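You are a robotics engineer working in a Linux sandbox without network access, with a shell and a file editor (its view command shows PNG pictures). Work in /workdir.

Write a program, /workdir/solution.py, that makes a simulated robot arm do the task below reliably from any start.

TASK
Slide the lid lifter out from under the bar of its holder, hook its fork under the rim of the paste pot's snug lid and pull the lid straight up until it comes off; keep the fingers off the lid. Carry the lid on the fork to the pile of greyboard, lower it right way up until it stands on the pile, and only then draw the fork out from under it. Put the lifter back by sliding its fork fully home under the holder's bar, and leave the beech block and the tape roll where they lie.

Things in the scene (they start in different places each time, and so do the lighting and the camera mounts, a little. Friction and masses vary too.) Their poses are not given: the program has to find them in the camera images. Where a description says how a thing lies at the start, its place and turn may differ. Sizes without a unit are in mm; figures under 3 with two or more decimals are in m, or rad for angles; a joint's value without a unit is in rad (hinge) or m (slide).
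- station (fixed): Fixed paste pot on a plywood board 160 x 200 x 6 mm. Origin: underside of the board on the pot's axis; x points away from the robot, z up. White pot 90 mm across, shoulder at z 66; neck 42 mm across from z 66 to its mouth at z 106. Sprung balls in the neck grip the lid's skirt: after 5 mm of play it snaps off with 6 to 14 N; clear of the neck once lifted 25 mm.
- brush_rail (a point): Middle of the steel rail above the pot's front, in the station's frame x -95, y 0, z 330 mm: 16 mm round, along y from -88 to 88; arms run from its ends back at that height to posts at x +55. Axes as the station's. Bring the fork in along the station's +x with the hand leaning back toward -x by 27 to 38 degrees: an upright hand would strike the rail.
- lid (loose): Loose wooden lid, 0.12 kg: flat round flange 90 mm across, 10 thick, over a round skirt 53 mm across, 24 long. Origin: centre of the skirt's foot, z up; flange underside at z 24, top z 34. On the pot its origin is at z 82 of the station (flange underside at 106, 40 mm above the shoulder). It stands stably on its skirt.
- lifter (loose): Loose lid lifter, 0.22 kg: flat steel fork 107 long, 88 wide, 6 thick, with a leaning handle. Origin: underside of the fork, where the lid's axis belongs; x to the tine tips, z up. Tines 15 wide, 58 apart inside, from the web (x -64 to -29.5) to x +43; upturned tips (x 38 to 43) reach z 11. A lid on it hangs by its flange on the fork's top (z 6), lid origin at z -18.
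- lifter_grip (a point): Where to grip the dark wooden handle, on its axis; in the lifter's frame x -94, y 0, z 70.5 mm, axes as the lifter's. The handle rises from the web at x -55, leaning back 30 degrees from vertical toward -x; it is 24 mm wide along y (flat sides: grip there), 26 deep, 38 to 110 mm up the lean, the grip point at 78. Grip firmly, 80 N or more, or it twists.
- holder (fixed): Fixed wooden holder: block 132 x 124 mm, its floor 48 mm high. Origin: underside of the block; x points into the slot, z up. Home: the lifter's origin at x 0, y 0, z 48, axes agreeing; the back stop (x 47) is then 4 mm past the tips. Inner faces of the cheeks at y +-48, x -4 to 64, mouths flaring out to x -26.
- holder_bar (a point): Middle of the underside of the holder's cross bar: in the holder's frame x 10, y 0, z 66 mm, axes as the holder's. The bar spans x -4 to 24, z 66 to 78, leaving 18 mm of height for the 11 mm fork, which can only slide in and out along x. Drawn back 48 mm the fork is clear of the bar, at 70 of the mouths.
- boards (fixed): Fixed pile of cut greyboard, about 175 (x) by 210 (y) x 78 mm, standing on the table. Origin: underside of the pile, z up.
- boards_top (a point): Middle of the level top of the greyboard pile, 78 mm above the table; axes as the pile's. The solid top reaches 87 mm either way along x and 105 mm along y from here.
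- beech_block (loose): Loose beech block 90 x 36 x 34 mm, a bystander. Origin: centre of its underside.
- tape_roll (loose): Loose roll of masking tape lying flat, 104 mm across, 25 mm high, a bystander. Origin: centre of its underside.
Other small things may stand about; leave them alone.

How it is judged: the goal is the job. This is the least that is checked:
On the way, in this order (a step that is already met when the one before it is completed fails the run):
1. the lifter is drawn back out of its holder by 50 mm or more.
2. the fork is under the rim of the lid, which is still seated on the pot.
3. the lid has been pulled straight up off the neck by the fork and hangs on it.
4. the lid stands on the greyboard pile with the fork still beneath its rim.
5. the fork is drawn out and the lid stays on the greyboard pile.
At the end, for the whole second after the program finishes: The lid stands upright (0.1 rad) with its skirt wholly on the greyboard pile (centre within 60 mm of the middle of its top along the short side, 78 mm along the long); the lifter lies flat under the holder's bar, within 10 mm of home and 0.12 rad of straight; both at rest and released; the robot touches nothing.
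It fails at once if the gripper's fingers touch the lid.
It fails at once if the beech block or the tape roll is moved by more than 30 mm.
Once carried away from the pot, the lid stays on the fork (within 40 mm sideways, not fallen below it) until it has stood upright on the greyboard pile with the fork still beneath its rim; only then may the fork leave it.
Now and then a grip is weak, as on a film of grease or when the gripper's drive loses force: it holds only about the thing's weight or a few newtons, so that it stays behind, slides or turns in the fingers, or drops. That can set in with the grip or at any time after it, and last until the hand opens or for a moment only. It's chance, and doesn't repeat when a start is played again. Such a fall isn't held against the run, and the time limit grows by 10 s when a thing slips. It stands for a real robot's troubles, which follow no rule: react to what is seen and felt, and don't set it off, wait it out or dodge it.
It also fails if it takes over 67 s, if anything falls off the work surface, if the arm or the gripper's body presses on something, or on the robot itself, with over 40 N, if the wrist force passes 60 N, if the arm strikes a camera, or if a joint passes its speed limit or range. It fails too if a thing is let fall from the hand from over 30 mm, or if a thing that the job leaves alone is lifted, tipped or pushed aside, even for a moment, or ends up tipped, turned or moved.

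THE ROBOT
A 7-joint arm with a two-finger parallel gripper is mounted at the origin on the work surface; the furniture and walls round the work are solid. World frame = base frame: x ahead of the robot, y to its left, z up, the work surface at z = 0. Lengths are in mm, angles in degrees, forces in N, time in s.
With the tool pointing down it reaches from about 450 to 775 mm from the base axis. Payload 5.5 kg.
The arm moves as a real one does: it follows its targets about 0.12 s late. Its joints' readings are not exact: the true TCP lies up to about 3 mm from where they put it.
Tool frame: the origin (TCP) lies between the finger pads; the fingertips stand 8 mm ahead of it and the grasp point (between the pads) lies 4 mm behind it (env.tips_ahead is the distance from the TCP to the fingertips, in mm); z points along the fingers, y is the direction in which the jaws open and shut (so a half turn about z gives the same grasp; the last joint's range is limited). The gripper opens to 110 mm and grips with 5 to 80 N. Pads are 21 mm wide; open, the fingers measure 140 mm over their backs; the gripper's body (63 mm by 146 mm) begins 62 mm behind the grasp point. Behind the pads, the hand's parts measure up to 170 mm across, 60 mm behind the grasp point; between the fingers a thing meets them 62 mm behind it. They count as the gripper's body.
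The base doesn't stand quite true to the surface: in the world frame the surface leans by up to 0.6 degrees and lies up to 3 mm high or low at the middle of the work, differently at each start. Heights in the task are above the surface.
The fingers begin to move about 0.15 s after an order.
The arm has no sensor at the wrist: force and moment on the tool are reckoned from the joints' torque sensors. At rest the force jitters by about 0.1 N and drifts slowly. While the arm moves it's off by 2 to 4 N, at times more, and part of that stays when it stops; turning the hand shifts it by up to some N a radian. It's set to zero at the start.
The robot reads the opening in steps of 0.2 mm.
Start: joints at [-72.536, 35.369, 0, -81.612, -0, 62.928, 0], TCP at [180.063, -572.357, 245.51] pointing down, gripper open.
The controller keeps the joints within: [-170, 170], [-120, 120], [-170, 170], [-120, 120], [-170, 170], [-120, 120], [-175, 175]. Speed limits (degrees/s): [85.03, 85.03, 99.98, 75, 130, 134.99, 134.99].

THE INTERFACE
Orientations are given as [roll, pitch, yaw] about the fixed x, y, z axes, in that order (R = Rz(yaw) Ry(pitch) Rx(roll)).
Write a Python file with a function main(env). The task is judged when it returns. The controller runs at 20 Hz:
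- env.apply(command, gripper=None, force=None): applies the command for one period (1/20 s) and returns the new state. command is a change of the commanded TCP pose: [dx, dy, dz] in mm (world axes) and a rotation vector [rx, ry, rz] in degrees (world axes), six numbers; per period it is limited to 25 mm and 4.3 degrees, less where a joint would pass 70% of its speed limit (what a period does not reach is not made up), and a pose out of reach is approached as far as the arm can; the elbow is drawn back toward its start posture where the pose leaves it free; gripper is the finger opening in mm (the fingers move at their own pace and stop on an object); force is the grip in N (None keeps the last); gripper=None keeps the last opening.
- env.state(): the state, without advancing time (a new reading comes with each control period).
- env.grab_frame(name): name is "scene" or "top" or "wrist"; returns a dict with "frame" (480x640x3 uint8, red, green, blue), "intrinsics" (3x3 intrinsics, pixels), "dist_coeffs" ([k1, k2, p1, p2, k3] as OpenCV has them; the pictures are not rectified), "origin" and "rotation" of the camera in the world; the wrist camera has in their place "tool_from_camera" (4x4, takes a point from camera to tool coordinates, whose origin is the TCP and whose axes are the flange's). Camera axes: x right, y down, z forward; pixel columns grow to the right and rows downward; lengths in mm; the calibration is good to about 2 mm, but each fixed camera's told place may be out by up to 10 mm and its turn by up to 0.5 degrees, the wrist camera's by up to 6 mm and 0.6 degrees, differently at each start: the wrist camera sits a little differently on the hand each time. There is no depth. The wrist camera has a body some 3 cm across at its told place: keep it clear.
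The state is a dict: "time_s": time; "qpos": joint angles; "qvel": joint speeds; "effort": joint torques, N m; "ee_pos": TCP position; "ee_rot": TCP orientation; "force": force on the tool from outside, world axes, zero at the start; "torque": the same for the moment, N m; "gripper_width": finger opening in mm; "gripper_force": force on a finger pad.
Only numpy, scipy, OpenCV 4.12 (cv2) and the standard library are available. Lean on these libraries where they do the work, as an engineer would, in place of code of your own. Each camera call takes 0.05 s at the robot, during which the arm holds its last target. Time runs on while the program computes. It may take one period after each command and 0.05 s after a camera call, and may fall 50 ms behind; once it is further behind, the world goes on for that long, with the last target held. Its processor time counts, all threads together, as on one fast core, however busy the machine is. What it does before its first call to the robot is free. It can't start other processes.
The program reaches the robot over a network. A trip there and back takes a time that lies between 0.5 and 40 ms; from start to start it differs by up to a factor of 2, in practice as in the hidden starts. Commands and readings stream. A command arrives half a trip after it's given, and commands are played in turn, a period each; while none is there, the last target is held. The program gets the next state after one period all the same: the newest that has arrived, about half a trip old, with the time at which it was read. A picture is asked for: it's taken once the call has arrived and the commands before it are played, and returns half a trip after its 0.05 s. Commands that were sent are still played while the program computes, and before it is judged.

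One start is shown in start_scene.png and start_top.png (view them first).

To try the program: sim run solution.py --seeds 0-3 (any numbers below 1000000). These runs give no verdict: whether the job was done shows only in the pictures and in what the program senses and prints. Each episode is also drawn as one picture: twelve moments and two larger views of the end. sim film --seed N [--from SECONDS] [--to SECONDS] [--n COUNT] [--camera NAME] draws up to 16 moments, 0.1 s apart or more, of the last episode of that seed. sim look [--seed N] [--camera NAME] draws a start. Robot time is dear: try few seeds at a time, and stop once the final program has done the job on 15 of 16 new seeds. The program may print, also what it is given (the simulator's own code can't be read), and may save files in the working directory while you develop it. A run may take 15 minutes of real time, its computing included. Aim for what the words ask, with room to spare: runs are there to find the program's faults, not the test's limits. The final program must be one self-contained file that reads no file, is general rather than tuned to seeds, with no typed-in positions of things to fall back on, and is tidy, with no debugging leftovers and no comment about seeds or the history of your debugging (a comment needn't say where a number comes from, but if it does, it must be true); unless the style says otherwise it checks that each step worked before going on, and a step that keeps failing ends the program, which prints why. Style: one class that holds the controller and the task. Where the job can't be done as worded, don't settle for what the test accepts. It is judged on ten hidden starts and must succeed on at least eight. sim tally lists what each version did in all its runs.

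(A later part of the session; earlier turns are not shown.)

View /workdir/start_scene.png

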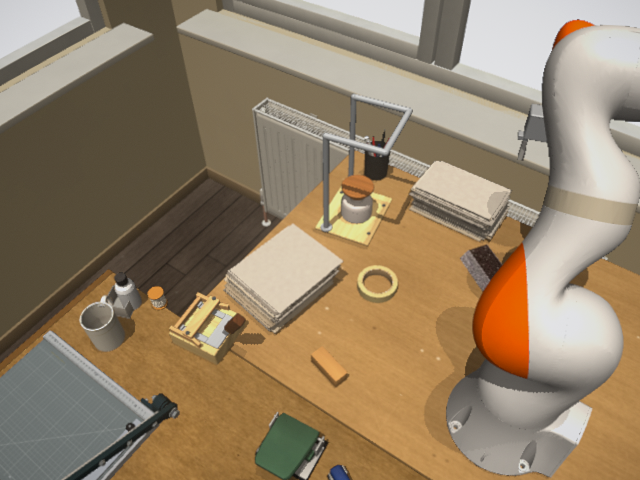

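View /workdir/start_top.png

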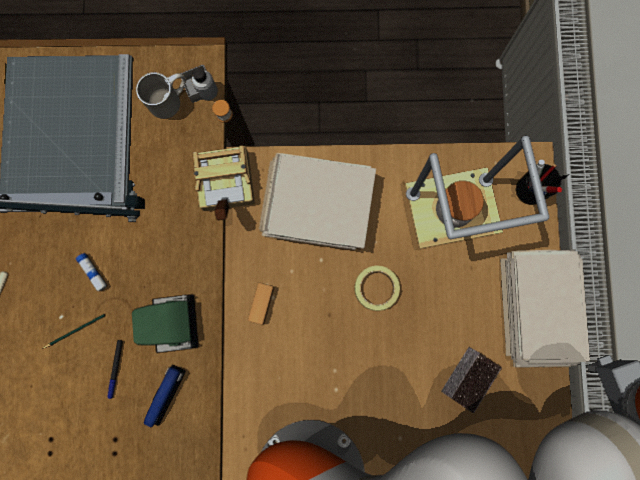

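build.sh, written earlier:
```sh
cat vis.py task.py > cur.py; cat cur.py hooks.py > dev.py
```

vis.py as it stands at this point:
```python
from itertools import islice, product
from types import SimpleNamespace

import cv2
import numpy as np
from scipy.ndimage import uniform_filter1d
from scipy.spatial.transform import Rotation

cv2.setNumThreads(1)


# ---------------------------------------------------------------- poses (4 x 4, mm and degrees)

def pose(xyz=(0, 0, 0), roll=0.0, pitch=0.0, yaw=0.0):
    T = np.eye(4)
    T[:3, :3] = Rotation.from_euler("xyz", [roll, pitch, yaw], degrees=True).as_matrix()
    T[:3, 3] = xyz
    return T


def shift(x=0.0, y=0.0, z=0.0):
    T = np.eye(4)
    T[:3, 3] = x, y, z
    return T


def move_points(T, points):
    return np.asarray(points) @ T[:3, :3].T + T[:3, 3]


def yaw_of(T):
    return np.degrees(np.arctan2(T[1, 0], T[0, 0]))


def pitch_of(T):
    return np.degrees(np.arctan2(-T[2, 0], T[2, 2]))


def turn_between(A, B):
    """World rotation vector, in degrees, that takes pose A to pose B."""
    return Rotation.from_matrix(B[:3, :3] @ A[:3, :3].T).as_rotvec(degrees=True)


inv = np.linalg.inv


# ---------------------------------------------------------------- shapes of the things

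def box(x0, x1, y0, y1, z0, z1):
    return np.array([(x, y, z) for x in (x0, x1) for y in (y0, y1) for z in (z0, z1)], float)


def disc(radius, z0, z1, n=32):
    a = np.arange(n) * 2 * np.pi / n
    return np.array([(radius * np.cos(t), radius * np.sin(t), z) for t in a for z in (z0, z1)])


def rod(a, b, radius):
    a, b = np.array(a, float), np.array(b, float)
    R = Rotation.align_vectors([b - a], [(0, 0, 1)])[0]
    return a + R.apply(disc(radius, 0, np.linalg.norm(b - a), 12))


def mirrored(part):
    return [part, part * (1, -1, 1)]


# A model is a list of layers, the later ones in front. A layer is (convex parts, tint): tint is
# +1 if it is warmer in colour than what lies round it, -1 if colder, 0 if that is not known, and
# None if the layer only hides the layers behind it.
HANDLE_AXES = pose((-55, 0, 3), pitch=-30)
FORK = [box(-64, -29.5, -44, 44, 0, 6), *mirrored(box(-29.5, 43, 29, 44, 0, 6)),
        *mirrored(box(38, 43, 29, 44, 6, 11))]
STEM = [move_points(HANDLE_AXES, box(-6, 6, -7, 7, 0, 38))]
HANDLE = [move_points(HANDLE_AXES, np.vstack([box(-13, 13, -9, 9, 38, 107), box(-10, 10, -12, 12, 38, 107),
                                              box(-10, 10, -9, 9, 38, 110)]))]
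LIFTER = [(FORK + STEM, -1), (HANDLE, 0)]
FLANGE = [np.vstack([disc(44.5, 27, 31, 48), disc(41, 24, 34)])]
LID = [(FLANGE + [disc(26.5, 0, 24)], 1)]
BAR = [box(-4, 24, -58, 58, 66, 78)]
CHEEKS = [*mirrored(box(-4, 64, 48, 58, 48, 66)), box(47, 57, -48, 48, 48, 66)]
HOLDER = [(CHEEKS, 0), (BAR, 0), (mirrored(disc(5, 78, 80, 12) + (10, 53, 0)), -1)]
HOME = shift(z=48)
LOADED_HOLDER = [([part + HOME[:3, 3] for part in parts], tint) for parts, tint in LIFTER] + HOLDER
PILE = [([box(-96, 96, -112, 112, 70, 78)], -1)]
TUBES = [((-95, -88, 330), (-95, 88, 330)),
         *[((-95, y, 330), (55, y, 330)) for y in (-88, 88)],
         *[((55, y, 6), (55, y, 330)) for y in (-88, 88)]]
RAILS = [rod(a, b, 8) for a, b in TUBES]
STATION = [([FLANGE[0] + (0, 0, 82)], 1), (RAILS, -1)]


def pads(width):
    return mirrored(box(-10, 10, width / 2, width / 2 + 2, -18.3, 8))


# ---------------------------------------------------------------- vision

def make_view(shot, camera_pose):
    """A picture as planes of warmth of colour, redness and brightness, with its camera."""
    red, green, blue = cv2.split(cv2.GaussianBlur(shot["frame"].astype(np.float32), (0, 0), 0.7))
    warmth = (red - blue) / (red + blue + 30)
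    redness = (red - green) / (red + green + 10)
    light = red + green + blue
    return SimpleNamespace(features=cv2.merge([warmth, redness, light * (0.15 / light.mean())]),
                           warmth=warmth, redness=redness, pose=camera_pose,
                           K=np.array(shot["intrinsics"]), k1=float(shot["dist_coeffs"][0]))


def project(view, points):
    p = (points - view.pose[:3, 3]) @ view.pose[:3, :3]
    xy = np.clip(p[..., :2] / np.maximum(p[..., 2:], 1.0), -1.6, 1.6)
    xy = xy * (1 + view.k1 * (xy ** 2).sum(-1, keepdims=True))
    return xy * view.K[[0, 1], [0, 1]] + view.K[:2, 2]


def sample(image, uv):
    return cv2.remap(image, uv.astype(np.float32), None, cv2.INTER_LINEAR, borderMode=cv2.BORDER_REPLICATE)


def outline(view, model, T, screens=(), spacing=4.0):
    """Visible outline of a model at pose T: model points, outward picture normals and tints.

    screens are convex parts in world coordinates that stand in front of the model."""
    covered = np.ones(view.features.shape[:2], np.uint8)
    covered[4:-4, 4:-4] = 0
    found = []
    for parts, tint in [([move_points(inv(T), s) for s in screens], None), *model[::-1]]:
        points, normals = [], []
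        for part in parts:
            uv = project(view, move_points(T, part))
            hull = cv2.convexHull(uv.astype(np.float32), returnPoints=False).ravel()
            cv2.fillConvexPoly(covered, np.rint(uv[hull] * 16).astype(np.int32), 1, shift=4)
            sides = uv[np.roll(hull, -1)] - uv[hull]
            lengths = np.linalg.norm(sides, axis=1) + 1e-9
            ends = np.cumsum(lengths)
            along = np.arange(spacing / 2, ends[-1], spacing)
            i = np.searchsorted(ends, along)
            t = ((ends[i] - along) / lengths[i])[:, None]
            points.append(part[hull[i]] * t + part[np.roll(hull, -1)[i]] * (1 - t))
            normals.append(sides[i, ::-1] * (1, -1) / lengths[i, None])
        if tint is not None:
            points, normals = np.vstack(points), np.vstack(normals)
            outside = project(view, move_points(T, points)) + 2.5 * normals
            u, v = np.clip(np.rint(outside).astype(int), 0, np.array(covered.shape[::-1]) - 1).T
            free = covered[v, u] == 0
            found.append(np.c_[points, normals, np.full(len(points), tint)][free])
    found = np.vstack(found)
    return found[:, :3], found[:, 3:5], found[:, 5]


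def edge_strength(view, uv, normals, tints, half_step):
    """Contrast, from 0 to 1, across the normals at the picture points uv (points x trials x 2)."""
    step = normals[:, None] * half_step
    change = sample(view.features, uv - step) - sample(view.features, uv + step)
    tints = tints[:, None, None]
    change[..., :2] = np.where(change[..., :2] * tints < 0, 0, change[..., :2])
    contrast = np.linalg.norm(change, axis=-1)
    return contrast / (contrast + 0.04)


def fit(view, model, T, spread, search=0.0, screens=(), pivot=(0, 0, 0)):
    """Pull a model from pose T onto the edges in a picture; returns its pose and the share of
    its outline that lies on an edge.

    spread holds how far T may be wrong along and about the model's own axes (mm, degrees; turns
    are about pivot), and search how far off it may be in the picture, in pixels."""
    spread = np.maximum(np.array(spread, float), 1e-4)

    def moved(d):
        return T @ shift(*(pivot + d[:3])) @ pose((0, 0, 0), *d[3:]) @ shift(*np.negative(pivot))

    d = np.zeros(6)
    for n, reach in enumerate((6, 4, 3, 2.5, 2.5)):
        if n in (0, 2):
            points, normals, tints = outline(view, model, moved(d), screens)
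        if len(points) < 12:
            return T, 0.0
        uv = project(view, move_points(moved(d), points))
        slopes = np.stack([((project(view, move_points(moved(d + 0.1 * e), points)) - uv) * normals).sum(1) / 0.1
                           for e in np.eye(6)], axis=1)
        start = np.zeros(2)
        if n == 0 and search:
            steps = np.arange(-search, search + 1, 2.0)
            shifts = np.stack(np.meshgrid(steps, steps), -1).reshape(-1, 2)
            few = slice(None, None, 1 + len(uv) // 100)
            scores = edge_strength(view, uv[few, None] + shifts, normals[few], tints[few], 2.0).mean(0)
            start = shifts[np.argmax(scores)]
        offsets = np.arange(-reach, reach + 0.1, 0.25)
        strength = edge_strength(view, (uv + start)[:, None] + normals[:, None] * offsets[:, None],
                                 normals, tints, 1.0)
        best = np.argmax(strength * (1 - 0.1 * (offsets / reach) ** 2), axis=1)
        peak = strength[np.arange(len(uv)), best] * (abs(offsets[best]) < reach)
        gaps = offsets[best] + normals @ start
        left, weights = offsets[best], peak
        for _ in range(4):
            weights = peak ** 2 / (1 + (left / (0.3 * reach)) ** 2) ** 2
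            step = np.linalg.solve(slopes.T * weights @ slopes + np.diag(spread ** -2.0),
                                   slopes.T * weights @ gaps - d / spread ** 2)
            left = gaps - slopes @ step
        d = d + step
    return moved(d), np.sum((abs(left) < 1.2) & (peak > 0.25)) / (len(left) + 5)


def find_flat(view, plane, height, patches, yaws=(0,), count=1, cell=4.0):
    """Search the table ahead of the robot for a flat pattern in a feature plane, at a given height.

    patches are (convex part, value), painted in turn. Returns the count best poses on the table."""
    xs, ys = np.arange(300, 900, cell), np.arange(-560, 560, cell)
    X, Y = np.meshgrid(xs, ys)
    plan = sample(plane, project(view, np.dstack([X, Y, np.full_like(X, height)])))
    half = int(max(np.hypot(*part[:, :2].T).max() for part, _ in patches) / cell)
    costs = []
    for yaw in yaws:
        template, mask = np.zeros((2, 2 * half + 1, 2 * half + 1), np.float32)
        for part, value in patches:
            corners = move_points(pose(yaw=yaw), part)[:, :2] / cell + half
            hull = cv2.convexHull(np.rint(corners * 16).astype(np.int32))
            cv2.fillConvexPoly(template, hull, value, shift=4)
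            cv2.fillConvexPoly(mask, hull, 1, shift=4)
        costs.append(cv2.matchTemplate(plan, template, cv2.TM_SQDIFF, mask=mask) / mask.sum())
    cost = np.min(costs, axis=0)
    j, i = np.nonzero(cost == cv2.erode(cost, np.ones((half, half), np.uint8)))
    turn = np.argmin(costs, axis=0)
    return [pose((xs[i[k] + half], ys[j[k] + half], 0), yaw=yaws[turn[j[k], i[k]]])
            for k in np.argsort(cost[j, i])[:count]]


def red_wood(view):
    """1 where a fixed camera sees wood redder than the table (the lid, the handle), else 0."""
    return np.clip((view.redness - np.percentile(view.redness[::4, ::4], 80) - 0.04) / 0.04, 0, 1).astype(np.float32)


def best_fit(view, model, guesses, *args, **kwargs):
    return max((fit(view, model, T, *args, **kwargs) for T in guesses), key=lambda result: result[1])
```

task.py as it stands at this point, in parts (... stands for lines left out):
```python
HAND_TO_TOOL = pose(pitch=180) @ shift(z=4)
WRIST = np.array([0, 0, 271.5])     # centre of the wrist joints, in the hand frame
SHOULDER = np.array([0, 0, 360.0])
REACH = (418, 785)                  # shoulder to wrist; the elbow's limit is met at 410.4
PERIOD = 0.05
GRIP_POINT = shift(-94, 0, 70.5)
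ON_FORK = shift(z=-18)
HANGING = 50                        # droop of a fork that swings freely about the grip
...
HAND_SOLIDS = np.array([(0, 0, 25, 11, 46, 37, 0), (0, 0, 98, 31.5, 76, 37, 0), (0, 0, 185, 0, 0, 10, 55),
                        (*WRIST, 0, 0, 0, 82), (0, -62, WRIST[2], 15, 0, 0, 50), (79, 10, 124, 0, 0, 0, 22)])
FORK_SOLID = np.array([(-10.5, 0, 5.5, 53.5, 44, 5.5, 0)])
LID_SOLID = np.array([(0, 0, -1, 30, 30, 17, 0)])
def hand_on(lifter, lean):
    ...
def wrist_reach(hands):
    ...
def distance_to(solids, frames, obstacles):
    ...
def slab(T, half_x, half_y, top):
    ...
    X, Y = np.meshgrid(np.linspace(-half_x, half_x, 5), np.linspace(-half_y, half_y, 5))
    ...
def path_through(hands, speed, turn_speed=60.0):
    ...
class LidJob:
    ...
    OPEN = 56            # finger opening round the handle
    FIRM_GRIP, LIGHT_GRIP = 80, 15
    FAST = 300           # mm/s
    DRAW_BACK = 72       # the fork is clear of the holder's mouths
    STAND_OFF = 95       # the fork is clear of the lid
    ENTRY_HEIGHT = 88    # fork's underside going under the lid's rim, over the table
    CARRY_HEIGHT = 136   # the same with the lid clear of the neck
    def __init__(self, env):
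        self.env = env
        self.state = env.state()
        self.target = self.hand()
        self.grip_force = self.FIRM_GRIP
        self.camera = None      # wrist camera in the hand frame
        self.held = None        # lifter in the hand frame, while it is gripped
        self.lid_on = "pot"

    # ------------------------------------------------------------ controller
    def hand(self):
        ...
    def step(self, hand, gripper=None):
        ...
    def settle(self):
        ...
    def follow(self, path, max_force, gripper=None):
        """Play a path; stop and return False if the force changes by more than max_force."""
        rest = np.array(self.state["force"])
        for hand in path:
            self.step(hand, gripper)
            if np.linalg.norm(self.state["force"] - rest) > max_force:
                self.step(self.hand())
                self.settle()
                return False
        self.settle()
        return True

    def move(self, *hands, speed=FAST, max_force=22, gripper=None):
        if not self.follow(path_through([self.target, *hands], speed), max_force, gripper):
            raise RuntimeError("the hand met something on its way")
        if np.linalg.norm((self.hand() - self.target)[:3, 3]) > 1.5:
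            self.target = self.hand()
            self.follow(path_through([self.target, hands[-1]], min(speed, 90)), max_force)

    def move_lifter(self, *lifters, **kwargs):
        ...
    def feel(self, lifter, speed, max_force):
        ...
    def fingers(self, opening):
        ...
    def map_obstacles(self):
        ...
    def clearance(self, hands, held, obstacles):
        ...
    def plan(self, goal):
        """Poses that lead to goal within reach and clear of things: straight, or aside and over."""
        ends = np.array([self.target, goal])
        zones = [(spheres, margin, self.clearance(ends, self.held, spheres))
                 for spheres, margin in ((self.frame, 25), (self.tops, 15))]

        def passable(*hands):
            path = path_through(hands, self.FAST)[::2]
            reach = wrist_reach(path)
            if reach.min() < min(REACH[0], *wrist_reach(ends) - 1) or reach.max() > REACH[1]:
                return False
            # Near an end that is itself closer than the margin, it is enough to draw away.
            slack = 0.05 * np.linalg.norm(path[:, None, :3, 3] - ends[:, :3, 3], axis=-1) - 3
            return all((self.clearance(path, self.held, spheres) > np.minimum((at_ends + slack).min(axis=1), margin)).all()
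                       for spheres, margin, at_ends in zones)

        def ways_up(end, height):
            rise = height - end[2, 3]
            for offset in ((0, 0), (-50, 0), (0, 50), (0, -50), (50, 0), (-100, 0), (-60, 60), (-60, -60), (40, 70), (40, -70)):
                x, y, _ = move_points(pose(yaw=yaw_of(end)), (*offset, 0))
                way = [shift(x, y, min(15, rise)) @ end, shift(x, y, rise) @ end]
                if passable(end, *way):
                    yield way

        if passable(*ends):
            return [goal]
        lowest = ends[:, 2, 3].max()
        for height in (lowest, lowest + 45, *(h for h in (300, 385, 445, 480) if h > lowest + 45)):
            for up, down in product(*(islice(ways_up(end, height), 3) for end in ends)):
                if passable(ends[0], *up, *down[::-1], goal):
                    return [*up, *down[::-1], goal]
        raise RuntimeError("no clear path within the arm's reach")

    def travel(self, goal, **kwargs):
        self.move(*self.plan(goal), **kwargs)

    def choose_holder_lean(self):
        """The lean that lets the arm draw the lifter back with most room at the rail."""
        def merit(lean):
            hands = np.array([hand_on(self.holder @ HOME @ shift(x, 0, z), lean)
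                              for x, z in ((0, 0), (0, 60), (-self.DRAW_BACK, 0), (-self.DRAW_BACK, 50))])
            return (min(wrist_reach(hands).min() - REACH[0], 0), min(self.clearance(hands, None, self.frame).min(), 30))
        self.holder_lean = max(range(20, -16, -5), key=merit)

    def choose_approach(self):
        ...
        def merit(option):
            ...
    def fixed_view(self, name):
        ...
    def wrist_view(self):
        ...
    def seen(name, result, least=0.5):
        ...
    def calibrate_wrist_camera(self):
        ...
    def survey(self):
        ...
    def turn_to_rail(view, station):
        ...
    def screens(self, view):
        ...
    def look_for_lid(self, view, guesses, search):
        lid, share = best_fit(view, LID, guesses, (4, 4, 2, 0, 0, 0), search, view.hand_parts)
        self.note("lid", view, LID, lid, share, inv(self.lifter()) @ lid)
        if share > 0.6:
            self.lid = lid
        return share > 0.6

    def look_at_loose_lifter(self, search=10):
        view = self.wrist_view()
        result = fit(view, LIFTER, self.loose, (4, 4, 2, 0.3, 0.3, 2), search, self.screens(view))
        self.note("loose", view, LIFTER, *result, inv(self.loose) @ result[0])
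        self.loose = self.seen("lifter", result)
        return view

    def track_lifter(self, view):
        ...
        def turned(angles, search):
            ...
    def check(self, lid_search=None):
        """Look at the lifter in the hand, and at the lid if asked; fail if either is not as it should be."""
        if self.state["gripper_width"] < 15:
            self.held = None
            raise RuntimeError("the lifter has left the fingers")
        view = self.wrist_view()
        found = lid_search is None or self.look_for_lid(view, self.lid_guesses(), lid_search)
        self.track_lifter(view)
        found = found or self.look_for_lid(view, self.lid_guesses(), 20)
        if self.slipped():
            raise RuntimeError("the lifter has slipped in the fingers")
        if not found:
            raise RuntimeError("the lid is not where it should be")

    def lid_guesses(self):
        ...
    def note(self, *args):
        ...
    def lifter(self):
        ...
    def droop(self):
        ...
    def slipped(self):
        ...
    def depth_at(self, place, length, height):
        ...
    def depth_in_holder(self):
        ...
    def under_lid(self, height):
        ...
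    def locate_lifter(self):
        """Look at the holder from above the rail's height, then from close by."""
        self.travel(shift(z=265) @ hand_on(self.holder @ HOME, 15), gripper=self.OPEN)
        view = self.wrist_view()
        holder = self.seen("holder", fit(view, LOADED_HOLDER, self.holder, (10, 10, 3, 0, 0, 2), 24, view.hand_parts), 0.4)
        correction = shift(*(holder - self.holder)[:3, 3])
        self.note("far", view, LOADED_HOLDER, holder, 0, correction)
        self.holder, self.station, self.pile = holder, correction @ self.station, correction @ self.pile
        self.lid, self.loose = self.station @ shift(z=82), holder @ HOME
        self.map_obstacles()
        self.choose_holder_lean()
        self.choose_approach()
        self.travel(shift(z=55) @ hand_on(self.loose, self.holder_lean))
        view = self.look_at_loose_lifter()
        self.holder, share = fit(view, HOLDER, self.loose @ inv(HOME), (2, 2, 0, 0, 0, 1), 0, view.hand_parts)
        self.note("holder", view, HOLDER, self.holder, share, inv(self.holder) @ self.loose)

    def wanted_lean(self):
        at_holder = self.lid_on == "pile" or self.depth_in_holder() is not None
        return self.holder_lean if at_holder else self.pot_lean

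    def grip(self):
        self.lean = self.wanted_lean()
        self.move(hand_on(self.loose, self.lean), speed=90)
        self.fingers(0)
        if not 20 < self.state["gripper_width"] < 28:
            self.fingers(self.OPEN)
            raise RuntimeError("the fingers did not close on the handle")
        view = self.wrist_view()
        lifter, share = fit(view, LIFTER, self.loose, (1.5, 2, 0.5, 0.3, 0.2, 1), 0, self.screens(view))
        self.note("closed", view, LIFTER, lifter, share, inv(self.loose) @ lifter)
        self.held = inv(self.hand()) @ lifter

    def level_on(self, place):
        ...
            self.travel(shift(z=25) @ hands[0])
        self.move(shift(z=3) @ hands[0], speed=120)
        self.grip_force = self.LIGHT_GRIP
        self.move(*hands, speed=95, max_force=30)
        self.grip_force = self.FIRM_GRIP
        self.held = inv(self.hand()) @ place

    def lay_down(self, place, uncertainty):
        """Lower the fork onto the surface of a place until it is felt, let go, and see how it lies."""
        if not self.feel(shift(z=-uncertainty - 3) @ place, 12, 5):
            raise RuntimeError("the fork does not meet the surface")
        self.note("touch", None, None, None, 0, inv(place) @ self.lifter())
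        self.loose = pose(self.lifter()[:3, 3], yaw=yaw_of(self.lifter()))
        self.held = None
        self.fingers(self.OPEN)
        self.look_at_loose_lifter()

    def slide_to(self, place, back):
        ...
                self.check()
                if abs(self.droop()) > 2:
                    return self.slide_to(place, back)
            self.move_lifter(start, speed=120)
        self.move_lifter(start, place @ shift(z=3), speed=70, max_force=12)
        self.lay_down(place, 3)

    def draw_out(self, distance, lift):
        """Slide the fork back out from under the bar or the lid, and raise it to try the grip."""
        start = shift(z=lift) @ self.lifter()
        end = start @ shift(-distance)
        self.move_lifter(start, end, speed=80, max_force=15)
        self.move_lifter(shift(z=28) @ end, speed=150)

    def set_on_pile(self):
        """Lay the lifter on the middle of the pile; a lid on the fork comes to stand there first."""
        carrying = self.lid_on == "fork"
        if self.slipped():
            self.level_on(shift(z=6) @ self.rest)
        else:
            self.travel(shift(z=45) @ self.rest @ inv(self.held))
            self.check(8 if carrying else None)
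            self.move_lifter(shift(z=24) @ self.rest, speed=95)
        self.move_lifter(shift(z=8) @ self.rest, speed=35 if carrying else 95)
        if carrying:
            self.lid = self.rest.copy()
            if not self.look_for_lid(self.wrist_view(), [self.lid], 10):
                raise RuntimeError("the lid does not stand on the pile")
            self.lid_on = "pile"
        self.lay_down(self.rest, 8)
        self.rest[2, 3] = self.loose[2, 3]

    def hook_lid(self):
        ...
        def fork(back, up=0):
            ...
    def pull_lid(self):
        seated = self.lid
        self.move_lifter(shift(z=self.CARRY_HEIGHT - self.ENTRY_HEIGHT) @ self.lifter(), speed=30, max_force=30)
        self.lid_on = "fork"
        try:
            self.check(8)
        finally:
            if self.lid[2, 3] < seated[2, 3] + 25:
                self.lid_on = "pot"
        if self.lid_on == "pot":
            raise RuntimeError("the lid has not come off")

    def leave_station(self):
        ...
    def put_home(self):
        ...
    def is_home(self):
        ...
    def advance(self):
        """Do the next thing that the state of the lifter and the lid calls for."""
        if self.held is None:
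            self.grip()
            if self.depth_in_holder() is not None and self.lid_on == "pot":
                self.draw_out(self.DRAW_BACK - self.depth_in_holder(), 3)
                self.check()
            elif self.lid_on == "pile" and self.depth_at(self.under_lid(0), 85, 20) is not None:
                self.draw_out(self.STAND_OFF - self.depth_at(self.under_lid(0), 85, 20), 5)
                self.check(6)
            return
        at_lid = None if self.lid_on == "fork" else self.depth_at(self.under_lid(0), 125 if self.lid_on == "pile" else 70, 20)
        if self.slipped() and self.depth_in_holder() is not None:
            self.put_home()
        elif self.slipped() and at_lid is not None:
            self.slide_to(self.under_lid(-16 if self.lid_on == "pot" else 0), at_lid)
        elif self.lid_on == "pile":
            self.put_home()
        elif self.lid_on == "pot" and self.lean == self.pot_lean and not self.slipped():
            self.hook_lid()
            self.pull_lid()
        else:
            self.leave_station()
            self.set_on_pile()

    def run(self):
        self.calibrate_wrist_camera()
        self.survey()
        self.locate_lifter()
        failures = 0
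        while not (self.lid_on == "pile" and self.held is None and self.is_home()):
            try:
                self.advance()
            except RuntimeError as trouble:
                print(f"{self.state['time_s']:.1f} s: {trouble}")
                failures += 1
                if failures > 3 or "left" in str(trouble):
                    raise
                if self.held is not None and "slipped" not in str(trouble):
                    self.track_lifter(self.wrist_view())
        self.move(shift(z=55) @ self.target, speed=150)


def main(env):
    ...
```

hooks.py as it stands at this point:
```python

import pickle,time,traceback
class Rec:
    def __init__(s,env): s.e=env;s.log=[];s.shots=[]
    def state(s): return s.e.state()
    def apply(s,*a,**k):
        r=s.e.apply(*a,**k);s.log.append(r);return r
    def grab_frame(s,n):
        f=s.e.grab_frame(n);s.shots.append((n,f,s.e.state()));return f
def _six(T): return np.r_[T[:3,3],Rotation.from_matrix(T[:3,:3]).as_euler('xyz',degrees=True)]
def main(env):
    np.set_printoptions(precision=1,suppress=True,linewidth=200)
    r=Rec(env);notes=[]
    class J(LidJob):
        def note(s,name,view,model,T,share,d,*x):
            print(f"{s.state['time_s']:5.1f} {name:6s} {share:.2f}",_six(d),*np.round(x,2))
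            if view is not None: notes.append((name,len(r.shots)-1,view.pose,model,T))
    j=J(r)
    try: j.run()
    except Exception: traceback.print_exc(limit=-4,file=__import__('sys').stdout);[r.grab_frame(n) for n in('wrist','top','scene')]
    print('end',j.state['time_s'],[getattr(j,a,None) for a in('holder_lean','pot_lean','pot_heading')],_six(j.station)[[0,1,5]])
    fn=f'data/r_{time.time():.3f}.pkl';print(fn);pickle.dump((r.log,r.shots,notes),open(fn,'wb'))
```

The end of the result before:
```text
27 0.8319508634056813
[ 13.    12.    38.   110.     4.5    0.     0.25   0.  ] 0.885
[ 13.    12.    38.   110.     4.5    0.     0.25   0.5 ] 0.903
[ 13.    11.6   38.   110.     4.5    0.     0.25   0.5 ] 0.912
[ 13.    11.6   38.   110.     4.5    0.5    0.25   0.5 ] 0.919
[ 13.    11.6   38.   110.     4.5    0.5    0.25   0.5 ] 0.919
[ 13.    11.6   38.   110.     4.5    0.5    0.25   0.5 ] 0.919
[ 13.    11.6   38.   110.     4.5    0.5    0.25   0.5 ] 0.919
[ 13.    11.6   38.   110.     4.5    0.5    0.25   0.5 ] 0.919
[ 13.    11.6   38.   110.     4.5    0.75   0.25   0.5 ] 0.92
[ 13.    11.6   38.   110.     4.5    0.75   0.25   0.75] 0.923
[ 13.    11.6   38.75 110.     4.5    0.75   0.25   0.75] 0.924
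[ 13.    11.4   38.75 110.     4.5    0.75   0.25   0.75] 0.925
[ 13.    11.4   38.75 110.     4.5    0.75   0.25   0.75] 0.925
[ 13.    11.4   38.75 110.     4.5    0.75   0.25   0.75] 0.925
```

```bash
cd /workdir; python3 - <<'E'
s=open('vis.py').read()
a=s.index("FORK = [");b=s.index("LIFTER = [")
s=s[:a]+'''FORK = [box(-63.7, -29.7, -43.7, 43.7, 0.6, 5.4), *mirrored(box(-31, 42.7, 29.3, 43.7, 0.6, 5.4)),
        *mirrored(box(38, 42.7, 29.3, 43.7, 5, 10.4))]
STEM = [move_points(HANDLE_AXES, box(-6, 6, -7, 7, 0, 40))]
HANDLE = [move_points(HANDLE_AXES, rounded(box(-8.2, 8.8, -7.1, 7.1, 42.7, 105.5), 4.5))]
'''+s[b:]
s=s.replace('''def mirrored(''','''def rounded(corners, radius):
    """A box grown by radius on all sides, with round edges."""
    ways = np.array([way for way in product((0, 1), repeat=3) if any(way)], float)
    ways *= radius / np.linalg.norm(ways, axis=1, keepdims=True)
    return np.vstack([corner + ways * np.sign(corner - corners.mean(axis=0)) for corner in corners])


def mirrored(''')
open('vis.py','w').write(s)
s=open('task.py').read()
a=s.index("    def lay_down(");b=s.index("    def draw_out(")
s=s[:a]+'''    def touch_down(self):
        """Lower the fork until a surface is felt under it; returns where it then is."""
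        if not self.feel(shift(z=-19) @ self.lifter(), 10, 5):
            raise RuntimeError("the fork does not meet the surface")
        return self.lifter()

    def release(self):
        self.loose = pose(self.lifter()[:3, 3], yaw=yaw_of(self.lifter()))
        self.held = None
        self.fingers(self.OPEN)
        self.look_at_loose_lifter()

    def slide_to(self, place, back):
        """Set the fork on a surface, back from a place, slide it there just clear of the surface and let go."""
        start = place @ shift(-back, 0, 5)
        if abs(self.droop()) < 2.5 and np.linalg.norm((start - self.lifter())[:3, 3]) > 60:
            self.travel(shift(z=45) @ start @ inv(self.held))
            self.check()
        if abs(self.droop()) < 2.5:
            self.move_lifter(start, speed=120)
        else:
            self.level_on(start @ shift(z=-2))
        end = shift(z=self.touch_down()[2, 3] - place[2, 3] + 0.5) @ place
        self.note("touch", None, None, None, 0, inv(place) @ end)
        self.move_lifter(end @ shift(-back, 0, 2.5), end @ shift(z=2.5), end, speed=70, max_force=16)
        self.release()

'''+s[b:]
s=s.replace('''        self.lay_down(self.rest, 8)
        self.rest[2, 3] = self.loose[2, 3]
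''','''        self.rest[2, 3] = self.touch_down()[2, 3]
        self.release()
''')
s=s.replace("self.draw_out(self.STAND_OFF - self.depth_at(self.under_lid(0), 85, 20), 5)\n                self.check(6)","self.draw_out(self.STAND_OFF - self.depth_at(self.under_lid(0), 85, 20), 5)\n                self.check()")
open('task.py','w').write(s)
E
sh build.sh; sim run dev.py --seeds 5-10
```

```text
seed 5: ran (41.71 s, 0.24 s of it while the program computed)
  peaks (forces smoothed over 0.04 s; joint_speed as a share of its limit): {'wrist_N': 12.29, 'joint_speed': 0.64}
  printed:
      4.5 far    0.00 [1.4 3.9 0.5 0.  0.  0. ]
      5.9 loose  0.92 [ 0.5 -0.8  1.8  0.3  0.1  0.5]
      5.9 holder 0.45 [ 0.8  0.4 48.  -0.   0.   0.1]
      7.4 closed 0.88 [ 0.3 -0.4 -0.   0.   0.  -0.2]
      9.7 grip   0.95 [ 0.3  0.1 -0.1  0.2  0.1 -0.4] 0.95 0.96
     11.6 grip   0.76 [ 0.3  0.4 -0.2  0.3  0.1 -0.4] 0.76 0.8
     14.7 loose  0.82 [-0.1 -0.3 -3.6  0.1  0.   0.4]
     16.1 closed 0.86 [ 0.9 -0.1  0.1  0.1  0.  -0.1]
     16.9 grip   0.79 [ 0.9  0.   0.   0.1  0.  -0.2] 0.79 0.83
     18.2 lid    0.73 [ 96.9   2.7 -29.   -0.   -0.   78. ]
     18.2 grip   0.90 [ 0.8 -0.   0.   0.2  0.  -0.4] 0.9 0.91
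     19.3 lid    0.81 [63.7  0.2 -7.4 -0.  -0.  78. ]
     19.3 grip   0.88 [ 0.8 -0.2  0.2  0.2 -0.1 -0.3] 0.88 0.88
     21.0 lid    0.95 [ 1.6  0.6 -8.  -0.  -0.  78. ]
     21.0 grip   0.84 [ 1.  -0.3  0.2  0.3 -0.1 -0.2] 0.84 0.83
     23.1 lid    0.91 [  2.4   0.6 -19.    0.   -0.   -0. ]
     23.1 grip   0.82 [ 0.8 -0.3  0.2  0.4 -0.1 -0.3] 0.82 0.87
     26.0 lid    0.95 [  3.2   0.6 -20.3   0.    0.    0. ]
     26.0 grip   0.69 [ 0.8 -0.5  0.2  0.4 -0.  -0.2] 0.69 0.67
     27.7 lid    0.95 [  2.6   0.5 -12.7   0.   -0.   -0. ]
     29.8 loose  0.76 [ 0.5  0.6 -0.7  0.1  0.1  0.4]
     31.1 closed 0.69 [-0.6 -0.5 -0.2  0.  -0.1 -0.2]
     33.6 grip   0.81 [-0.8  0.   3.3  0.2  0.7 -0.3] 0.69 0.81
     35.2 grip   0.96 [-0.6  0.1  3.3  0.4  0.7 -0.6] 0.96 0.96
     37.4 touch  0.00 [ 0. -0. -1.  0.  0.  0.]
     39.3 loose  0.85 [-0.1 -0.2 -0.1  0.3  0.1 -0. ]
    end 40.3917 [20, 51, np.float64(-84.48771927344373)] [ 640.6 -299.6   -6.5]
    data/r_1799221064.981.pkl
seed 6: ran (40.33 s, 0.42 s of it while the program computed)
  peaks (forces smoothed over 0.04 s; joint_speed as a share of its limit): {'wrist_N': 19.68, 'joint_speed': 0.58}
  printed:
      3.8 far    0.00 [-0.5  5.   1.8  0.   0.   0. ]
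      5.2 loose  0.97 [ 0.6 -1.3  3.9  0.2  0.  -0.3]
      5.2 holder 0.53 [ 1.2  0.  48.   0.   0.  -0.3]
      6.7 closed 0.96 [ 0.3 -0.2  0.2  0.1  0.  -0.2]
      9.0 grip   0.93 [ 0.4  0.1  0.2  0.1  0.1 -0.3] 0.93 0.97
     10.9 grip   0.85 [ 0.5  0.2  0.2  0.1  0.1 -0.3] 0.85 0.87
     13.7 loose  0.85 [-0.1 -0.4 -1.1 -0.  -0.1  0.1]
     15.1 closed 0.84 [-2.1  0.4 -0.3  0.1 -0.1  0.3]
     15.9 grip   0.89 [-2.2 -0.1 -0.4  0.1 -0.1  0.3] 0.89 0.92
     17.3 lid    0.90 [ 92.9  -0.7 -27.   -0.   -0.   78. ]
     17.3 grip   0.90 [-2.1 -0.2 -0.5  0.1 -0.   0.1] 0.9 0.89
     18.4 lid    0.81 [61.8 -0.2 -5.7 -0.  -0.  78. ]
     18.4 grip   0.92 [-2.1 -0.3 -0.7  0.1  0.   0.3] 0.92 0.89
     20.0 lid    0.95 [ 0.2  0.  -5.6 -0.  -0.  78. ]
     20.0 grip   0.82 [-2.  -0.2 -0.7  0.2  0.   0.2] 0.82 0.84
     22.0 lid    0.88 [  1.1   0.3 -20.    0.    0.   -0. ]
     22.0 grip   0.86 [-2.1 -0.3 -0.7  0.2  0.1  0.2] 0.86 0.86
     24.7 lid    0.95 [  1.7   0.3 -21.    0.    0.    0. ]
     24.7 grip   0.77 [-2.1 -0.3 -0.8  0.2  0.1  0.2] 0.77 0.76
     26.3 lid    0.95 [  1.2   0.3 -12.1   0.   -0.   -0. ]
     28.2 loose  0.85 [ 0.8 -0.  -0.8 -0.  -0.1  0.1]
     29.6 closed 0.65 [ 0.7 -0.4  0.  -0.  -0.   0. ]
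     32.1 grip   0.76 [ 0.8 -0.4  0.1  0.  -0.   0. ] 0.76 0.83
     33.9 grip   0.84 [ 1.3 -0.2  0.5 -0.  -0.3  0.1] 0.84 0.94
     36.1 touch  0.00 [ 0.  -0.  -1.7 -0.   0.   0. ]
     38.0 loose  0.86 [ 0.   0.3  1.7  0.4 -0.  -0.3]
    end 39.025 [20, 51, np.float64(-81.35306842335835)] [ 586.7 -340.5   -3.4]
    data/r_1799221065.371.pkl
seed 7: ran (41.78 s, 0.25 s of it while the program computed)
  peaks (forces smoothed over 0.04 s; joint_speed as a share of its limit): {'wrist_N': 13.6, 'joint_speed': 0.68}
  printed:
      3.0 far    0.00 [-3.7 -1.7 -1.4  0.   0.   0. ]
      4.4 loose  0.89 [ 1.6  0.8  1.2  0.1 -0.   0.3]
      4.4 holder 0.55 [ 1.   0.  48.  -0.   0.  -0.1]
      5.9 closed 0.87 [ 0.2  0.3  0.1  0.1 -0.   0. ]
      8.2 grip   0.93 [ 0.4  0.1  0.2  0.1 -0.1 -0.1] 0.93 0.92
     10.3 grip   0.80 [ 0.3  0.1  0.3  0.1 -0.1 -0. ] 0.8 0.85
     12.9 loose  0.91 [-0.2 -0.1 -0.8  0.3  0.  -0.1]
     14.6 closed 0.92 [ 0.2 -0.1 -0.1  0.  -0.  -0.1]
     15.5 grip   0.90 [-0.   0.  -0.3  0.1 -0.  -0.2] 0.9 0.89
     17.6 lid    0.90 [ 92.8   3.4 -28.7  -0.   -0.   78. ]
     17.6 grip   0.89 [ 0.  -0.1 -0.4  0.2  0.  -0.4] 0.89 0.89
     18.7 lid    0.85 [62.8 -0.  -6.3 -0.  -0.  78. ]
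     18.7 grip   0.88 [ 0.3 -0.2 -0.4  0.1 -0.  -0.3] 0.88 0.89
     20.3 lid    0.94 [-0.2  0.  -5.2 -0.  -0.  78. ]
     20.3 grip   0.82 [ 0.2 -0.2 -0.5  0.1 -0.  -0.2] 0.82 0.84
     22.3 lid    0.94 [ -0.1   1.  -20.1   0.    0.   -0. ]
     22.3 grip   0.84 [ 0.1 -0.3 -0.6  0.2  0.  -0.2] 0.84 0.87
     25.7 lid    0.94 [  0.5   0.9 -20.8   0.    0.    0. ]
     25.7 grip   0.86 [ 0.1 -0.2 -0.6  0.3  0.  -0.2] 0.86 0.85
     27.2 lid    0.95 [ -0.3   0.5 -11.3   0.   -0.   -0. ]
     29.1 loose  0.86 [ 0.5  0.3 -1.2  0.2  0.   0.1]
     30.8 closed 0.58 [ 0.7  0.3  0.   0.1 -0.   0.1]
     33.4 grip   0.87 [-0.3  0.1  2.6  0.2  0.2 -0.1] 0.68 0.87
     35.4 grip   0.95 [-0.4  0.2  2.4  0.3  0.2 -0.3] 0.95 0.94
     37.5 touch  0.00 [ 0.   0.   0.8 -0.   0.   0. ]
     39.4 loose  0.89 [ 0.3  0.2 -0.8  0.2 -0.   0.1]
    end 40.4583 [0, 51, np.float64(-85.53098485101884)] [ 618.  -288.7   -7.5]
    data/r_1799221067.689.pkl
seed 8: ran (38.79 s, 0.13 s of it while the program computed)
  peaks (forces smoothed over 0.04 s; joint_speed as a share of its limit): {'wrist_N': 20.79, 'joint_speed': 0.65}
  printed:
      2.5 far    0.00 [ 1.8  2.4 -0.7  0.   0.   0. ]
      3.9 loose  0.96 [ 0.8  0.8  1.2 -0.1 -0.1  0.5]
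      3.9 holder 0.45 [ 0.  -0.  48.  -0.  -0.   0.5]
      5.4 closed 0.90 [ 0.1 -0.2 -0.  -0.  -0.   0. ]
      7.6 grip   0.94 [ 0.2 -0.2 -0.  -0.  -0.   0.1] 0.94 0.95
      9.4 grip   0.78 [ 0.4 -0.2 -3.   0.  -0.1 -0.1] 0.64 0.78
     12.6 loose  0.85 [ 0.1  0.1 -0.5  0.  -0.2 -0. ]
     14.0 closed 0.90 [ 0.4 -0.1  0.2  0.  -0.   0.2]
     14.8 grip   0.83 [ 0.3 -0.4  0.2  0.1 -0.1  0.2] 0.83 0.89
     16.2 lid    0.91 [ 95.5  -0.8 -26.4   0.   -0.  -78. ]
     16.2 grip   0.87 [ 0.1 -0.3  0.4  0.1 -0.2  0.2] 0.87 0.94
     17.3 lid    0.82 [ 62.2   0.4  -5.9   0.   -0.  -78. ]
     17.3 grip   0.85 [ 0.2 -0.4  0.6  0.1 -0.3  0.2] 0.85 0.92
     18.9 lid    0.93 [  0.4   0.7  -6.    0.   -0.  -78. ]
     18.9 grip   0.84 [-0.1 -0.4  0.7  0.2 -0.4  0.2] 0.84 0.89
     20.9 lid    0.91 [  2.5   1.3 -18.3  -0.    0.   -0. ]
     20.9 grip   0.84 [-0.2 -0.4  0.8  0.2 -0.4  0.1] 0.84 0.83
     23.7 lid    0.95 [  3.2   1.5 -19.7   0.    0.    0. ]
     23.7 grip   0.74 [-0.3 -0.6  0.7  0.2 -0.4  0.1] 0.74 0.77
     25.3 lid    0.95 [ 2.   1.4 -7.5 -0.  -0.   0. ]
     27.0 loose  0.82 [ 0.2  0.3 -0.6  0.  -0.  -0. ]
     28.4 closed 0.84 [ 0.3 -0.7 -0.  -0.  -0.1 -0.2]
     30.9 grip   0.82 [-0.2 -0.1  3.7 -0.   0.5 -0.4] 0.72 0.82
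     32.6 grip   0.96 [ 0.1 -0.2  3.8 -0.1  0.4 -0.3] 0.96 0.96
     34.6 touch  0.00 [-0.  0. -0.  0.  0. -0.]
     36.4 loose  0.90 [ 0.1 -0.1 -0.8 -0.1 -0.1 -0.1]
    end 37.4833 [20, 51, np.float64(86.12998595650963)] [616.  230.9   8.1]
    data/r_1799221073.622.pkl
seed 9: ran (42.38 s, 0.49 s of it while the program computed)
  peaks (forces smoothed over 0.04 s; joint_speed as a share of its limit): {'wrist_N': 15.54, 'joint_speed': 0.66}
  printed:
      3.0 far    0.00 [-7.1 -3.8 -1.   0.   0.   0. ]
      4.4 loose  0.91 [-1.   0.4  0.4 -0.1 -0.   0.2]
      4.4 holder 0.46 [ 0.7  0.4 48.  -0.  -0.   0.4]
      5.9 closed 0.90 [-0.2  0.  -0.1 -0.1 -0.1  0.1]
      8.2 grip   0.94 [-0.3 -0.  -0.1 -0.1 -0.1  0.1] 0.94 0.98
     10.3 grip   0.88 [-0.3 -0.1 -0.1 -0.1 -0.1  0.1] 0.88 0.89
     13.5 loose  0.86 [ 0.5 -0.1  0.3 -0.1 -0.1 -0.1]
     15.3 closed 0.89 [-1.3  0.2 -0.2 -0.  -0.1  0.1]
     16.1 grip   0.95 [-1.3  0.1 -0.4  0.  -0.   0. ] 0.95 0.95
     18.0 lid    0.89 [ 94.6  -2.7 -26.8  -0.   -0.   78. ]
     18.0 grip   0.91 [-1.3  0.1 -0.5 -0.  -0.  -0. ] 0.91 0.93
     19.1 lid    0.85 [60.9  0.  -5.3 -0.  -0.  78. ]
     19.1 grip   0.91 [-1.4  0.1 -0.6 -0.  -0.  -0. ] 0.91 0.91
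     20.7 lid    0.95 [ 0.3  0.3 -5.9 -0.  -0.  78. ]
     20.7 grip   0.85 [-1.5 -0.  -0.7 -0.1 -0.   0. ] 0.85 0.8
     22.8 lid    0.95 [  1.9   0.1 -19.4   0.   -0.   -0. ]
     22.8 grip   0.84 [-1.6 -0.1 -0.7 -0.1 -0.   0.1] 0.84 0.86
     26.0 lid    0.95 [  2.2   0.  -20.1   0.    0.   -0. ]
     26.0 grip   0.88 [-1.6 -0.  -0.7 -0.  -0.1  0.1] 0.88 0.86
     27.6 lid    0.95 [ 1.6 -0.  -9.7  0.  -0.  -0. ]
     29.5 loose  0.86 [ 1.  -0.2 -1.1 -0.  -0.2  0.1]
     31.2 closed 0.81 [-0.  -0.1  0.2 -0.  -0.   0.2]
     33.8 grip   0.77 [-0.1 -0.3  0.5 -0.3 -0.1  0.1] 0.77 0.87
     35.9 grip   0.89 [ 0.7  0.1  1.2 -0.3 -0.5  0.2] 0.89 0.97
     38.1 touch  0.00 [-0.   0.  -0.7 -0.   0.  -0. ]
     40.0 loose  0.95 [-0.   0.3  0.5 -0.2 -0.1 -0. ]
    end 41.0667 [-5, 51, np.float64(-70.40199054554377)] [ 631.6 -262.     7.6]
    data/r_1799221144.132.pkl
seed 10: ran (41.82 s, 0.38 s of it while the program computed)
  peaks (forces smoothed over 0.04 s; joint_speed as a share of its limit): {'wrist_N': 14.95, 'joint_speed': 0.7}
  printed:
      2.8 far    0.00 [ 2.3 -4.9 -0.9  0.   0.   0. ]
      4.2 loose  0.94 [ 0.7 -1.   1.2  0.3 -0.  -0.3]
      4.2 holder 0.66 [ 1.6 -0.9 48.   0.   0.  -0.3]
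      5.7 closed 0.92 [-0.2  0.   0.3  0.1 -0.  -0.1]
      8.0 grip   0.94 [-0.2 -0.   0.3  0.1 -0.1 -0.1] 0.94 0.92
     10.1 grip   0.93 [-0.2 -0.2  0.2  0.2 -0.  -0.1] 0.93 0.96
     13.0 loose  0.94 [-0.   0.  -0.6  0.3  0.  -0.1]
     14.7 closed 0.97 [-0.4  0.5 -0.3  0.1 -0.   0.3]
     15.6 grip   0.95 [-0.5 -0.1 -0.4  0.1 -0.1  0.3] 0.95 0.96
     17.6 lid    0.86 [ 92.7  -0.4 -27.   -0.1  -0.   78. ]
     17.6 grip   0.94 [-0.4 -0.3 -1.   0.1  4.3  0.2] 0.35 0.94
     18.6 lid    0.77 [61.8 -0.  -5.3 -0.1 -0.  78. ]
     18.6 grip   0.87 [-0.5 -0.4 -1.1  0.1  4.3  0.3] 0.87 0.87
     20.2 lid    0.95 [ 0.8 -0.  -6.  -0.1 -0.  78. ]
     20.2 grip   0.79 [-0.4 -0.4 -1.   0.1  4.3  0.3] 0.79 0.76
     22.3 lid    0.91 [  1.3   0.4 -19.2  -0.   -0.   -0. ]
     22.3 grip   0.85 [-0.5 -0.3 -1.1  0.2  4.3  0.3] 0.85 0.84
     25.6 lid    0.91 [  2.    0.3 -20.   -0.    0.   -0. ]
     25.6 grip   0.82 [-0.5 -0.3 -1.1  0.3  4.3  0.3] 0.82 0.8
     27.2 lid    0.95 [  1.8  -0.1 -10.6   0.   -0.1  -0. ]
     29.0 loose  0.89 [ 1.1  0.1 -1.2  0.1  0.   0.1]
     30.8 closed 0.75 [-0.7 -0.3  0.1  0.1 -0.  -0.1]
     33.4 grip   0.85 [-0.7 -0.2  0.6 -0.1 -0.2 -0.1] 0.85 0.87
     35.5 grip   0.94 [-0.6  0.1  1.   0.1 -0.4 -0.3] 0.94 0.95
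     37.5 touch  0.00 [0.  0.  0.5 0.  0.  0. ]
     39.4 loose  0.93 [ 0.4  0.  -0.   0.3 -0.1 -0.1]
    end 40.5 [0, 51, np.float64(-88.30285081658081)] [ 566.8 -332.6  -10.3]
    data/r_1799221137.851.pkl
seed 5 drawn, picture: /workdir/pics/film_28_5.png
seed 6 drawn, picture: /workdir/pics/film_28_6.png
seed 7 drawn, picture: /workdir/pics/film_28_7.png
seed 8 drawn, picture: /workdir/pics/film_28_8.png
seed 9 drawn, picture: /workdir/pics/film_28_9.png
seed 10 drawn, picture: /workdir/pics/film_28_10.png
6 run
```

```bash
cd /workdir; python3 - <<'E'
s=open('task.py').read()
# stop at once when the handle leaves the fingers
s=s.replace('''            self.step(hand, gripper)
            if np''','''            self.step(hand, gripper)
            self.check_holding()
            if np''')
s=s.replace('''    def move(self,''','''    def check_holding(self):
        if self.held is not None and self.state["gripper_width"] < 15:
            self.loose, self.held, self.dropped = self.lifter(), None, True
            self.settle()
            raise RuntimeError("the lifter has left the fingers")

    def move(self,''')
s=s.replace('''        if self.state["gripper_width"] < 15:
            self.held = None
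            raise RuntimeError("the lifter has left the fingers")
        view''','''        self.check_holding()
        view''')
s=s.replace('''        self.lid_on = "pot"

''','''        self.dropped = False
        self.lid_on = "pot"

''',1)
s=s.replace('''    def look_at_loose_lifter(self, search=10):
        view = self.wrist_view()
        result = fit(view, LIFTER, self.loose, (4, 4, 2, 0.3, 0.3, 2), search, self.screens(view))''','''    def look_at_loose_lifter(self, spread):
        view = self.wrist_view()
        result = fit(view, LIFTER, self.loose, spread, 10, self.screens(view))''')
s=s.replace("view = self.look_at_loose_lifter()","view = self.look_at_loose_lifter((4, 4, 2, 0.3, 0.3, 2))").replace("self.look_at_loose_lifter()","self.look_at_loose_lifter((3, 3, 0.3, 0.2, 0.2, 2))")
s=s.replace('''        self.move_lifter(shift(z=8) @ self.rest, speed=35 if carrying else 95)
        if carrying:
            self.lid = self.rest.copy()
            if not self.look_for_lid(self.wrist_view(), [self.lid], 10):
                raise RuntimeError("the lid does not stand on the pile")
            self.lid_on = "pile"
        self.rest[2, 3] = self.touch_down()[2, 3]
''','''        self.move_lifter(shift(z=8) @ self.rest, speed=35 if carrying else 95)
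        self.rest[2, 3] = self.touch_down()[2, 3]
        if carrying:
            if not self.look_for_lid(self.wrist_view(), [self.rest], 14):
                raise RuntimeError("the lid does not stand on the pile")
            self.lid_on = "pile"
''')
s=s.replace('''    def wanted_lean(self):''','''    def find_dropped_lifter(self):
        """Look down where the lifter fell, and bring the open hand to its handle wherever it lies."""
        last = pose((*self.loose[:2, 3], 0), yaw=yaw_of(self.loose))
        self.fingers(self.OPEN)
        self.go_to_any(shift(z=max(rise, self.loose[2, 3] - 20)) @ hand_on(last, lean)
                       for rise in (150, 200, 260, 340) for lean in (self.lean, 15, 35, 0, 50))
        view = self.wrist_view()
        guesses = []
        for height in (0, 48, 78):
            for spot in find_flat(view, red_wood(view) * dark(view), height + 70, [(disc(14, 0, 0), 1)], count=2):
                if np.hypot(*(spot - last @ GRIP_POINT)[:2, 3]) < 180:
                    guesses += [pose(spot[:3, 3] + (0, 0, height + 70.5), yaw=yaw_of(last) + turn) @ inv(GRIP_POINT)
                                for turn in range(-45, 46, 15)]
        if not guesses:
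            raise RuntimeError("the dropped lifter is not to be seen")
        if self.lid_on == "fork":
            lids = find_flat(view, red_wood(view) * (1 - dark(view)), 34, [(disc(40, 0, 0), 1)])
            self.look_for_lid(view, lids, 20)
        result = best_fit(view, LIFTER, guesses, (10, 10, 10, 4, 4, 8), 16, self.screens(view), GRIP_POINT[:3, 3])
        for _ in range(2):
            result = fit(view, LIFTER, result[0], (10, 10, 10, 6, 6, 8), 0, self.screens(view), GRIP_POINT[:3, 3])
        self.note("fell", view, LIFTER, *result, result[0])
        self.loose = self.seen("dropped lifter", result)
        leans = [lean for lean in sorted(range(-15, 56, 6), key=lambda lean: abs(lean - self.wanted_lean()))
                 if self.can_be_at(hand_on(self.loose, lean))]
        self.lean = leans[self.go_to_any(hand_on(self.loose, lean) @ shift(z=55) for lean in leans)]
        self.look_at_loose_lifter((4, 4, 4, 2, 2, 3))
        self.dropped = False

    def wanted_lean(self):''')
s=s.replace('''    def choose_holder_lean(self):''','''    def can_be_at(self, hand):
        return (REACH[0] < wrist_reach(hand) < REACH[1]
                and self.clearance([hand], None, np.vstack([self.frame, self.tops]))[0] > 5)

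    def go_to_any(self, hands):
        """Travel to the first of the poses that the arm can get to; returns its index."""
        for index, hand in enumerate(hands):
            way = self.plan(hand) if self.can_be_at(hand) else None
            if way:
                self.move(*way)
                return index
        raise RuntimeError("the arm cannot get there")

    def choose_holder_lean(self):''')
s=s.replace('''        raise RuntimeError("no clear path within the arm's reach")

    def travel(self, goal, **kwargs):
        self.move(*self.plan(goal), **kwargs)
''','''        return None

    def travel(self, goal, **kwargs):
        way = self.plan(goal)
        if way is None:
            raise RuntimeError("no clear path within the arm's reach")
        self.move(*way, **kwargs)
''')
s=s.replace('''        self.lean = self.wanted_lean()
        self.move(hand_on''','''        if self.dropped:
            self.find_dropped_lifter()
        else:
            self.lean = self.wanted_lean()
        self.move(hand_on''')
s=s.replace(''' or "left" in str(trouble)''','')
open('task.py','w').write(s)
s=open('vis.py').read()
s=s.replace('''def best_fit(''','''def dark(view):
    return (view.features[..., 2] < 0.09).astype(np.float32)


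def best_fit(''')
open('vis.py','w').write(s)
s=open('hooks.py').read()
s=s.replace("""        r=s.e.apply(*a,**k);s.log.append(r);return r""","""        t=s.log[-1]['time_s'] if s.log else 0
        if k.get('gripper') is not None: s.g=k['gripper']
        if FAULT and not s.done and t>FAULT[1]:
            if s.g>10: s.done=s.on
            else:
                if not s.on: print('INJECT',FAULT,t)
                s.on=True
                if FAULT[0]=='weak': k['force']=FAULT[2]
                elif t<FAULT[1]+FAULT[2]: k['gripper']=30
                else: k['gripper']=0;s.done=True
        r=s.e.apply(*a,**k);s.log.append(r);return r""").replace("s.shots=[]","s.shots=[];s.done=s.on=False;s.g=100").replace("class Rec:","FAULT=None\nclass Rec:")
open('hooks.py','w').write(s)
E
cat > inj.sh <<'E'
# usage: inj.sh seed "('weak',t,force)"
f=inj_$1.py; sed "s/^FAULT=None/FAULT=$2/" dev.py > $f; sim run $f --seeds $1
E
sh build.sh; sh inj.sh 7 "('weak',16.2,1.5)"
```

```text
seed 7: ran (51.87 s, 0.33 s of it while the program computed)
  peaks (forces smoothed over 0.04 s; joint_speed as a share of its limit): {'wrist_N': 13.74, 'joint_speed': 0.68}
  printed:
      3.0 far    0.00 [-3.7 -1.7 -1.4  0.   0.   0. ]
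      4.4 loose  0.90 [ 1.6  0.8  1.2  0.2 -0.   0.3]
      4.4 holder 0.53 [ 0.9  0.  48.  -0.   0.  -0.1]
      5.9 closed 0.88 [ 0.2  0.2  0.   0.1 -0.   0. ]
      8.2 grip   0.93 [ 0.4  0.1  0.2  0.1 -0.1 -0.1] 0.93 0.92
     10.3 grip   0.79 [ 0.3 -0.   0.3  0.1 -0.1  0. ] 0.79 0.84
     12.9 loose  0.87 [-0.1  0.  -0.1  0.2 -0.   0. ]
     14.6 closed 0.89 [-0.3 -0.  -0.3  0.1 -0.  -0.1]
     15.5 grip   0.91 [-0.4  0.  -0.5  0.1 -0.  -0.2] 0.91 0.89
    INJECT ('weak', 16.2, 1.5) 16.2417
     17.5 lid    0.94 [ 92.8   3.4 -28.8  -0.   -0.   78. ]
     17.5 grip   0.73 [ 1.2  0.1 -3.5 -0.1 14.8 -0.3] 0.21 0.73
    17.5 s: the lifter has slipped in the fingers
     23.8 loose  0.91 [-2.2  0.3 -0.1  0.1 -0.   0.3]
     24.6 closed 0.94 [ 0.2 -0.  -0.1  0.1 -0.  -0.2]
     25.5 grip   0.87 [-0.   0.2 -0.2  0.2 -0.  -0.3] 0.87 0.88
     27.6 lid    0.90 [ 95.9   0.  -26.5  -0.   -0.   78. ]
     27.6 grip   0.90 [-0.   0.1 -0.2  0.2 -0.  -0.5] 0.9 0.89
     28.6 lid    0.86 [61.9  0.1 -5.6 -0.  -0.  78. ]
     28.6 grip   0.90 [ 0.1 -0.1 -0.2  0.2 -0.1 -0.4] 0.9 0.85
     30.3 lid    0.94 [-0.2  0.1 -5.3 -0.  -0.  78. ]
     30.3 grip   0.84 [ 0.1 -0.  -0.3  0.2 -0.  -0.3] 0.84 0.84
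     32.4 lid    0.95 [  0.1   0.6 -20.    0.    0.    0. ]
     32.4 grip   0.87 [ 0.1 -0.2 -0.4  0.3  0.  -0.3] 0.87 0.86
     35.7 lid    0.95 [  0.6   0.7 -20.6   0.    0.   -0. ]
     35.7 grip   0.85 [ 0.  -0.2 -0.4  0.3  0.  -0.3] 0.85 0.85
     38.5 lid    0.95 [-0.5  0.4 -2.  -0.   0.   0. ]
     39.1 loose  0.84 [-0.   0.7 -0.   0.1  0.   0.3]
     40.8 closed 0.79 [-0.6 -0.1  0.1  0.1 -0.  -0.1]
     43.4 grip   0.84 [-0.7  0.1  0.4  0.2 -0.1 -0.4] 0.84 0.88
     45.4 grip   0.91 [-0.3  0.2  0.7  0.3 -0.3 -0.1] 0.91 0.96
     47.6 touch  0.00 [-0.  -0.  -0.2 -0.   0.   0. ]
     49.5 loose  0.86 [0.6 0.3 0.  0.1 0.  0.1]
    end 50.55 [0, 51, np.float64(-85.53098485101884)] [ 618.  -288.7   -7.5]
    data/r_1799221297.257.pkl
seed 7 drawn, picture: /workdir/pics/film_29_7.png
1 run
```

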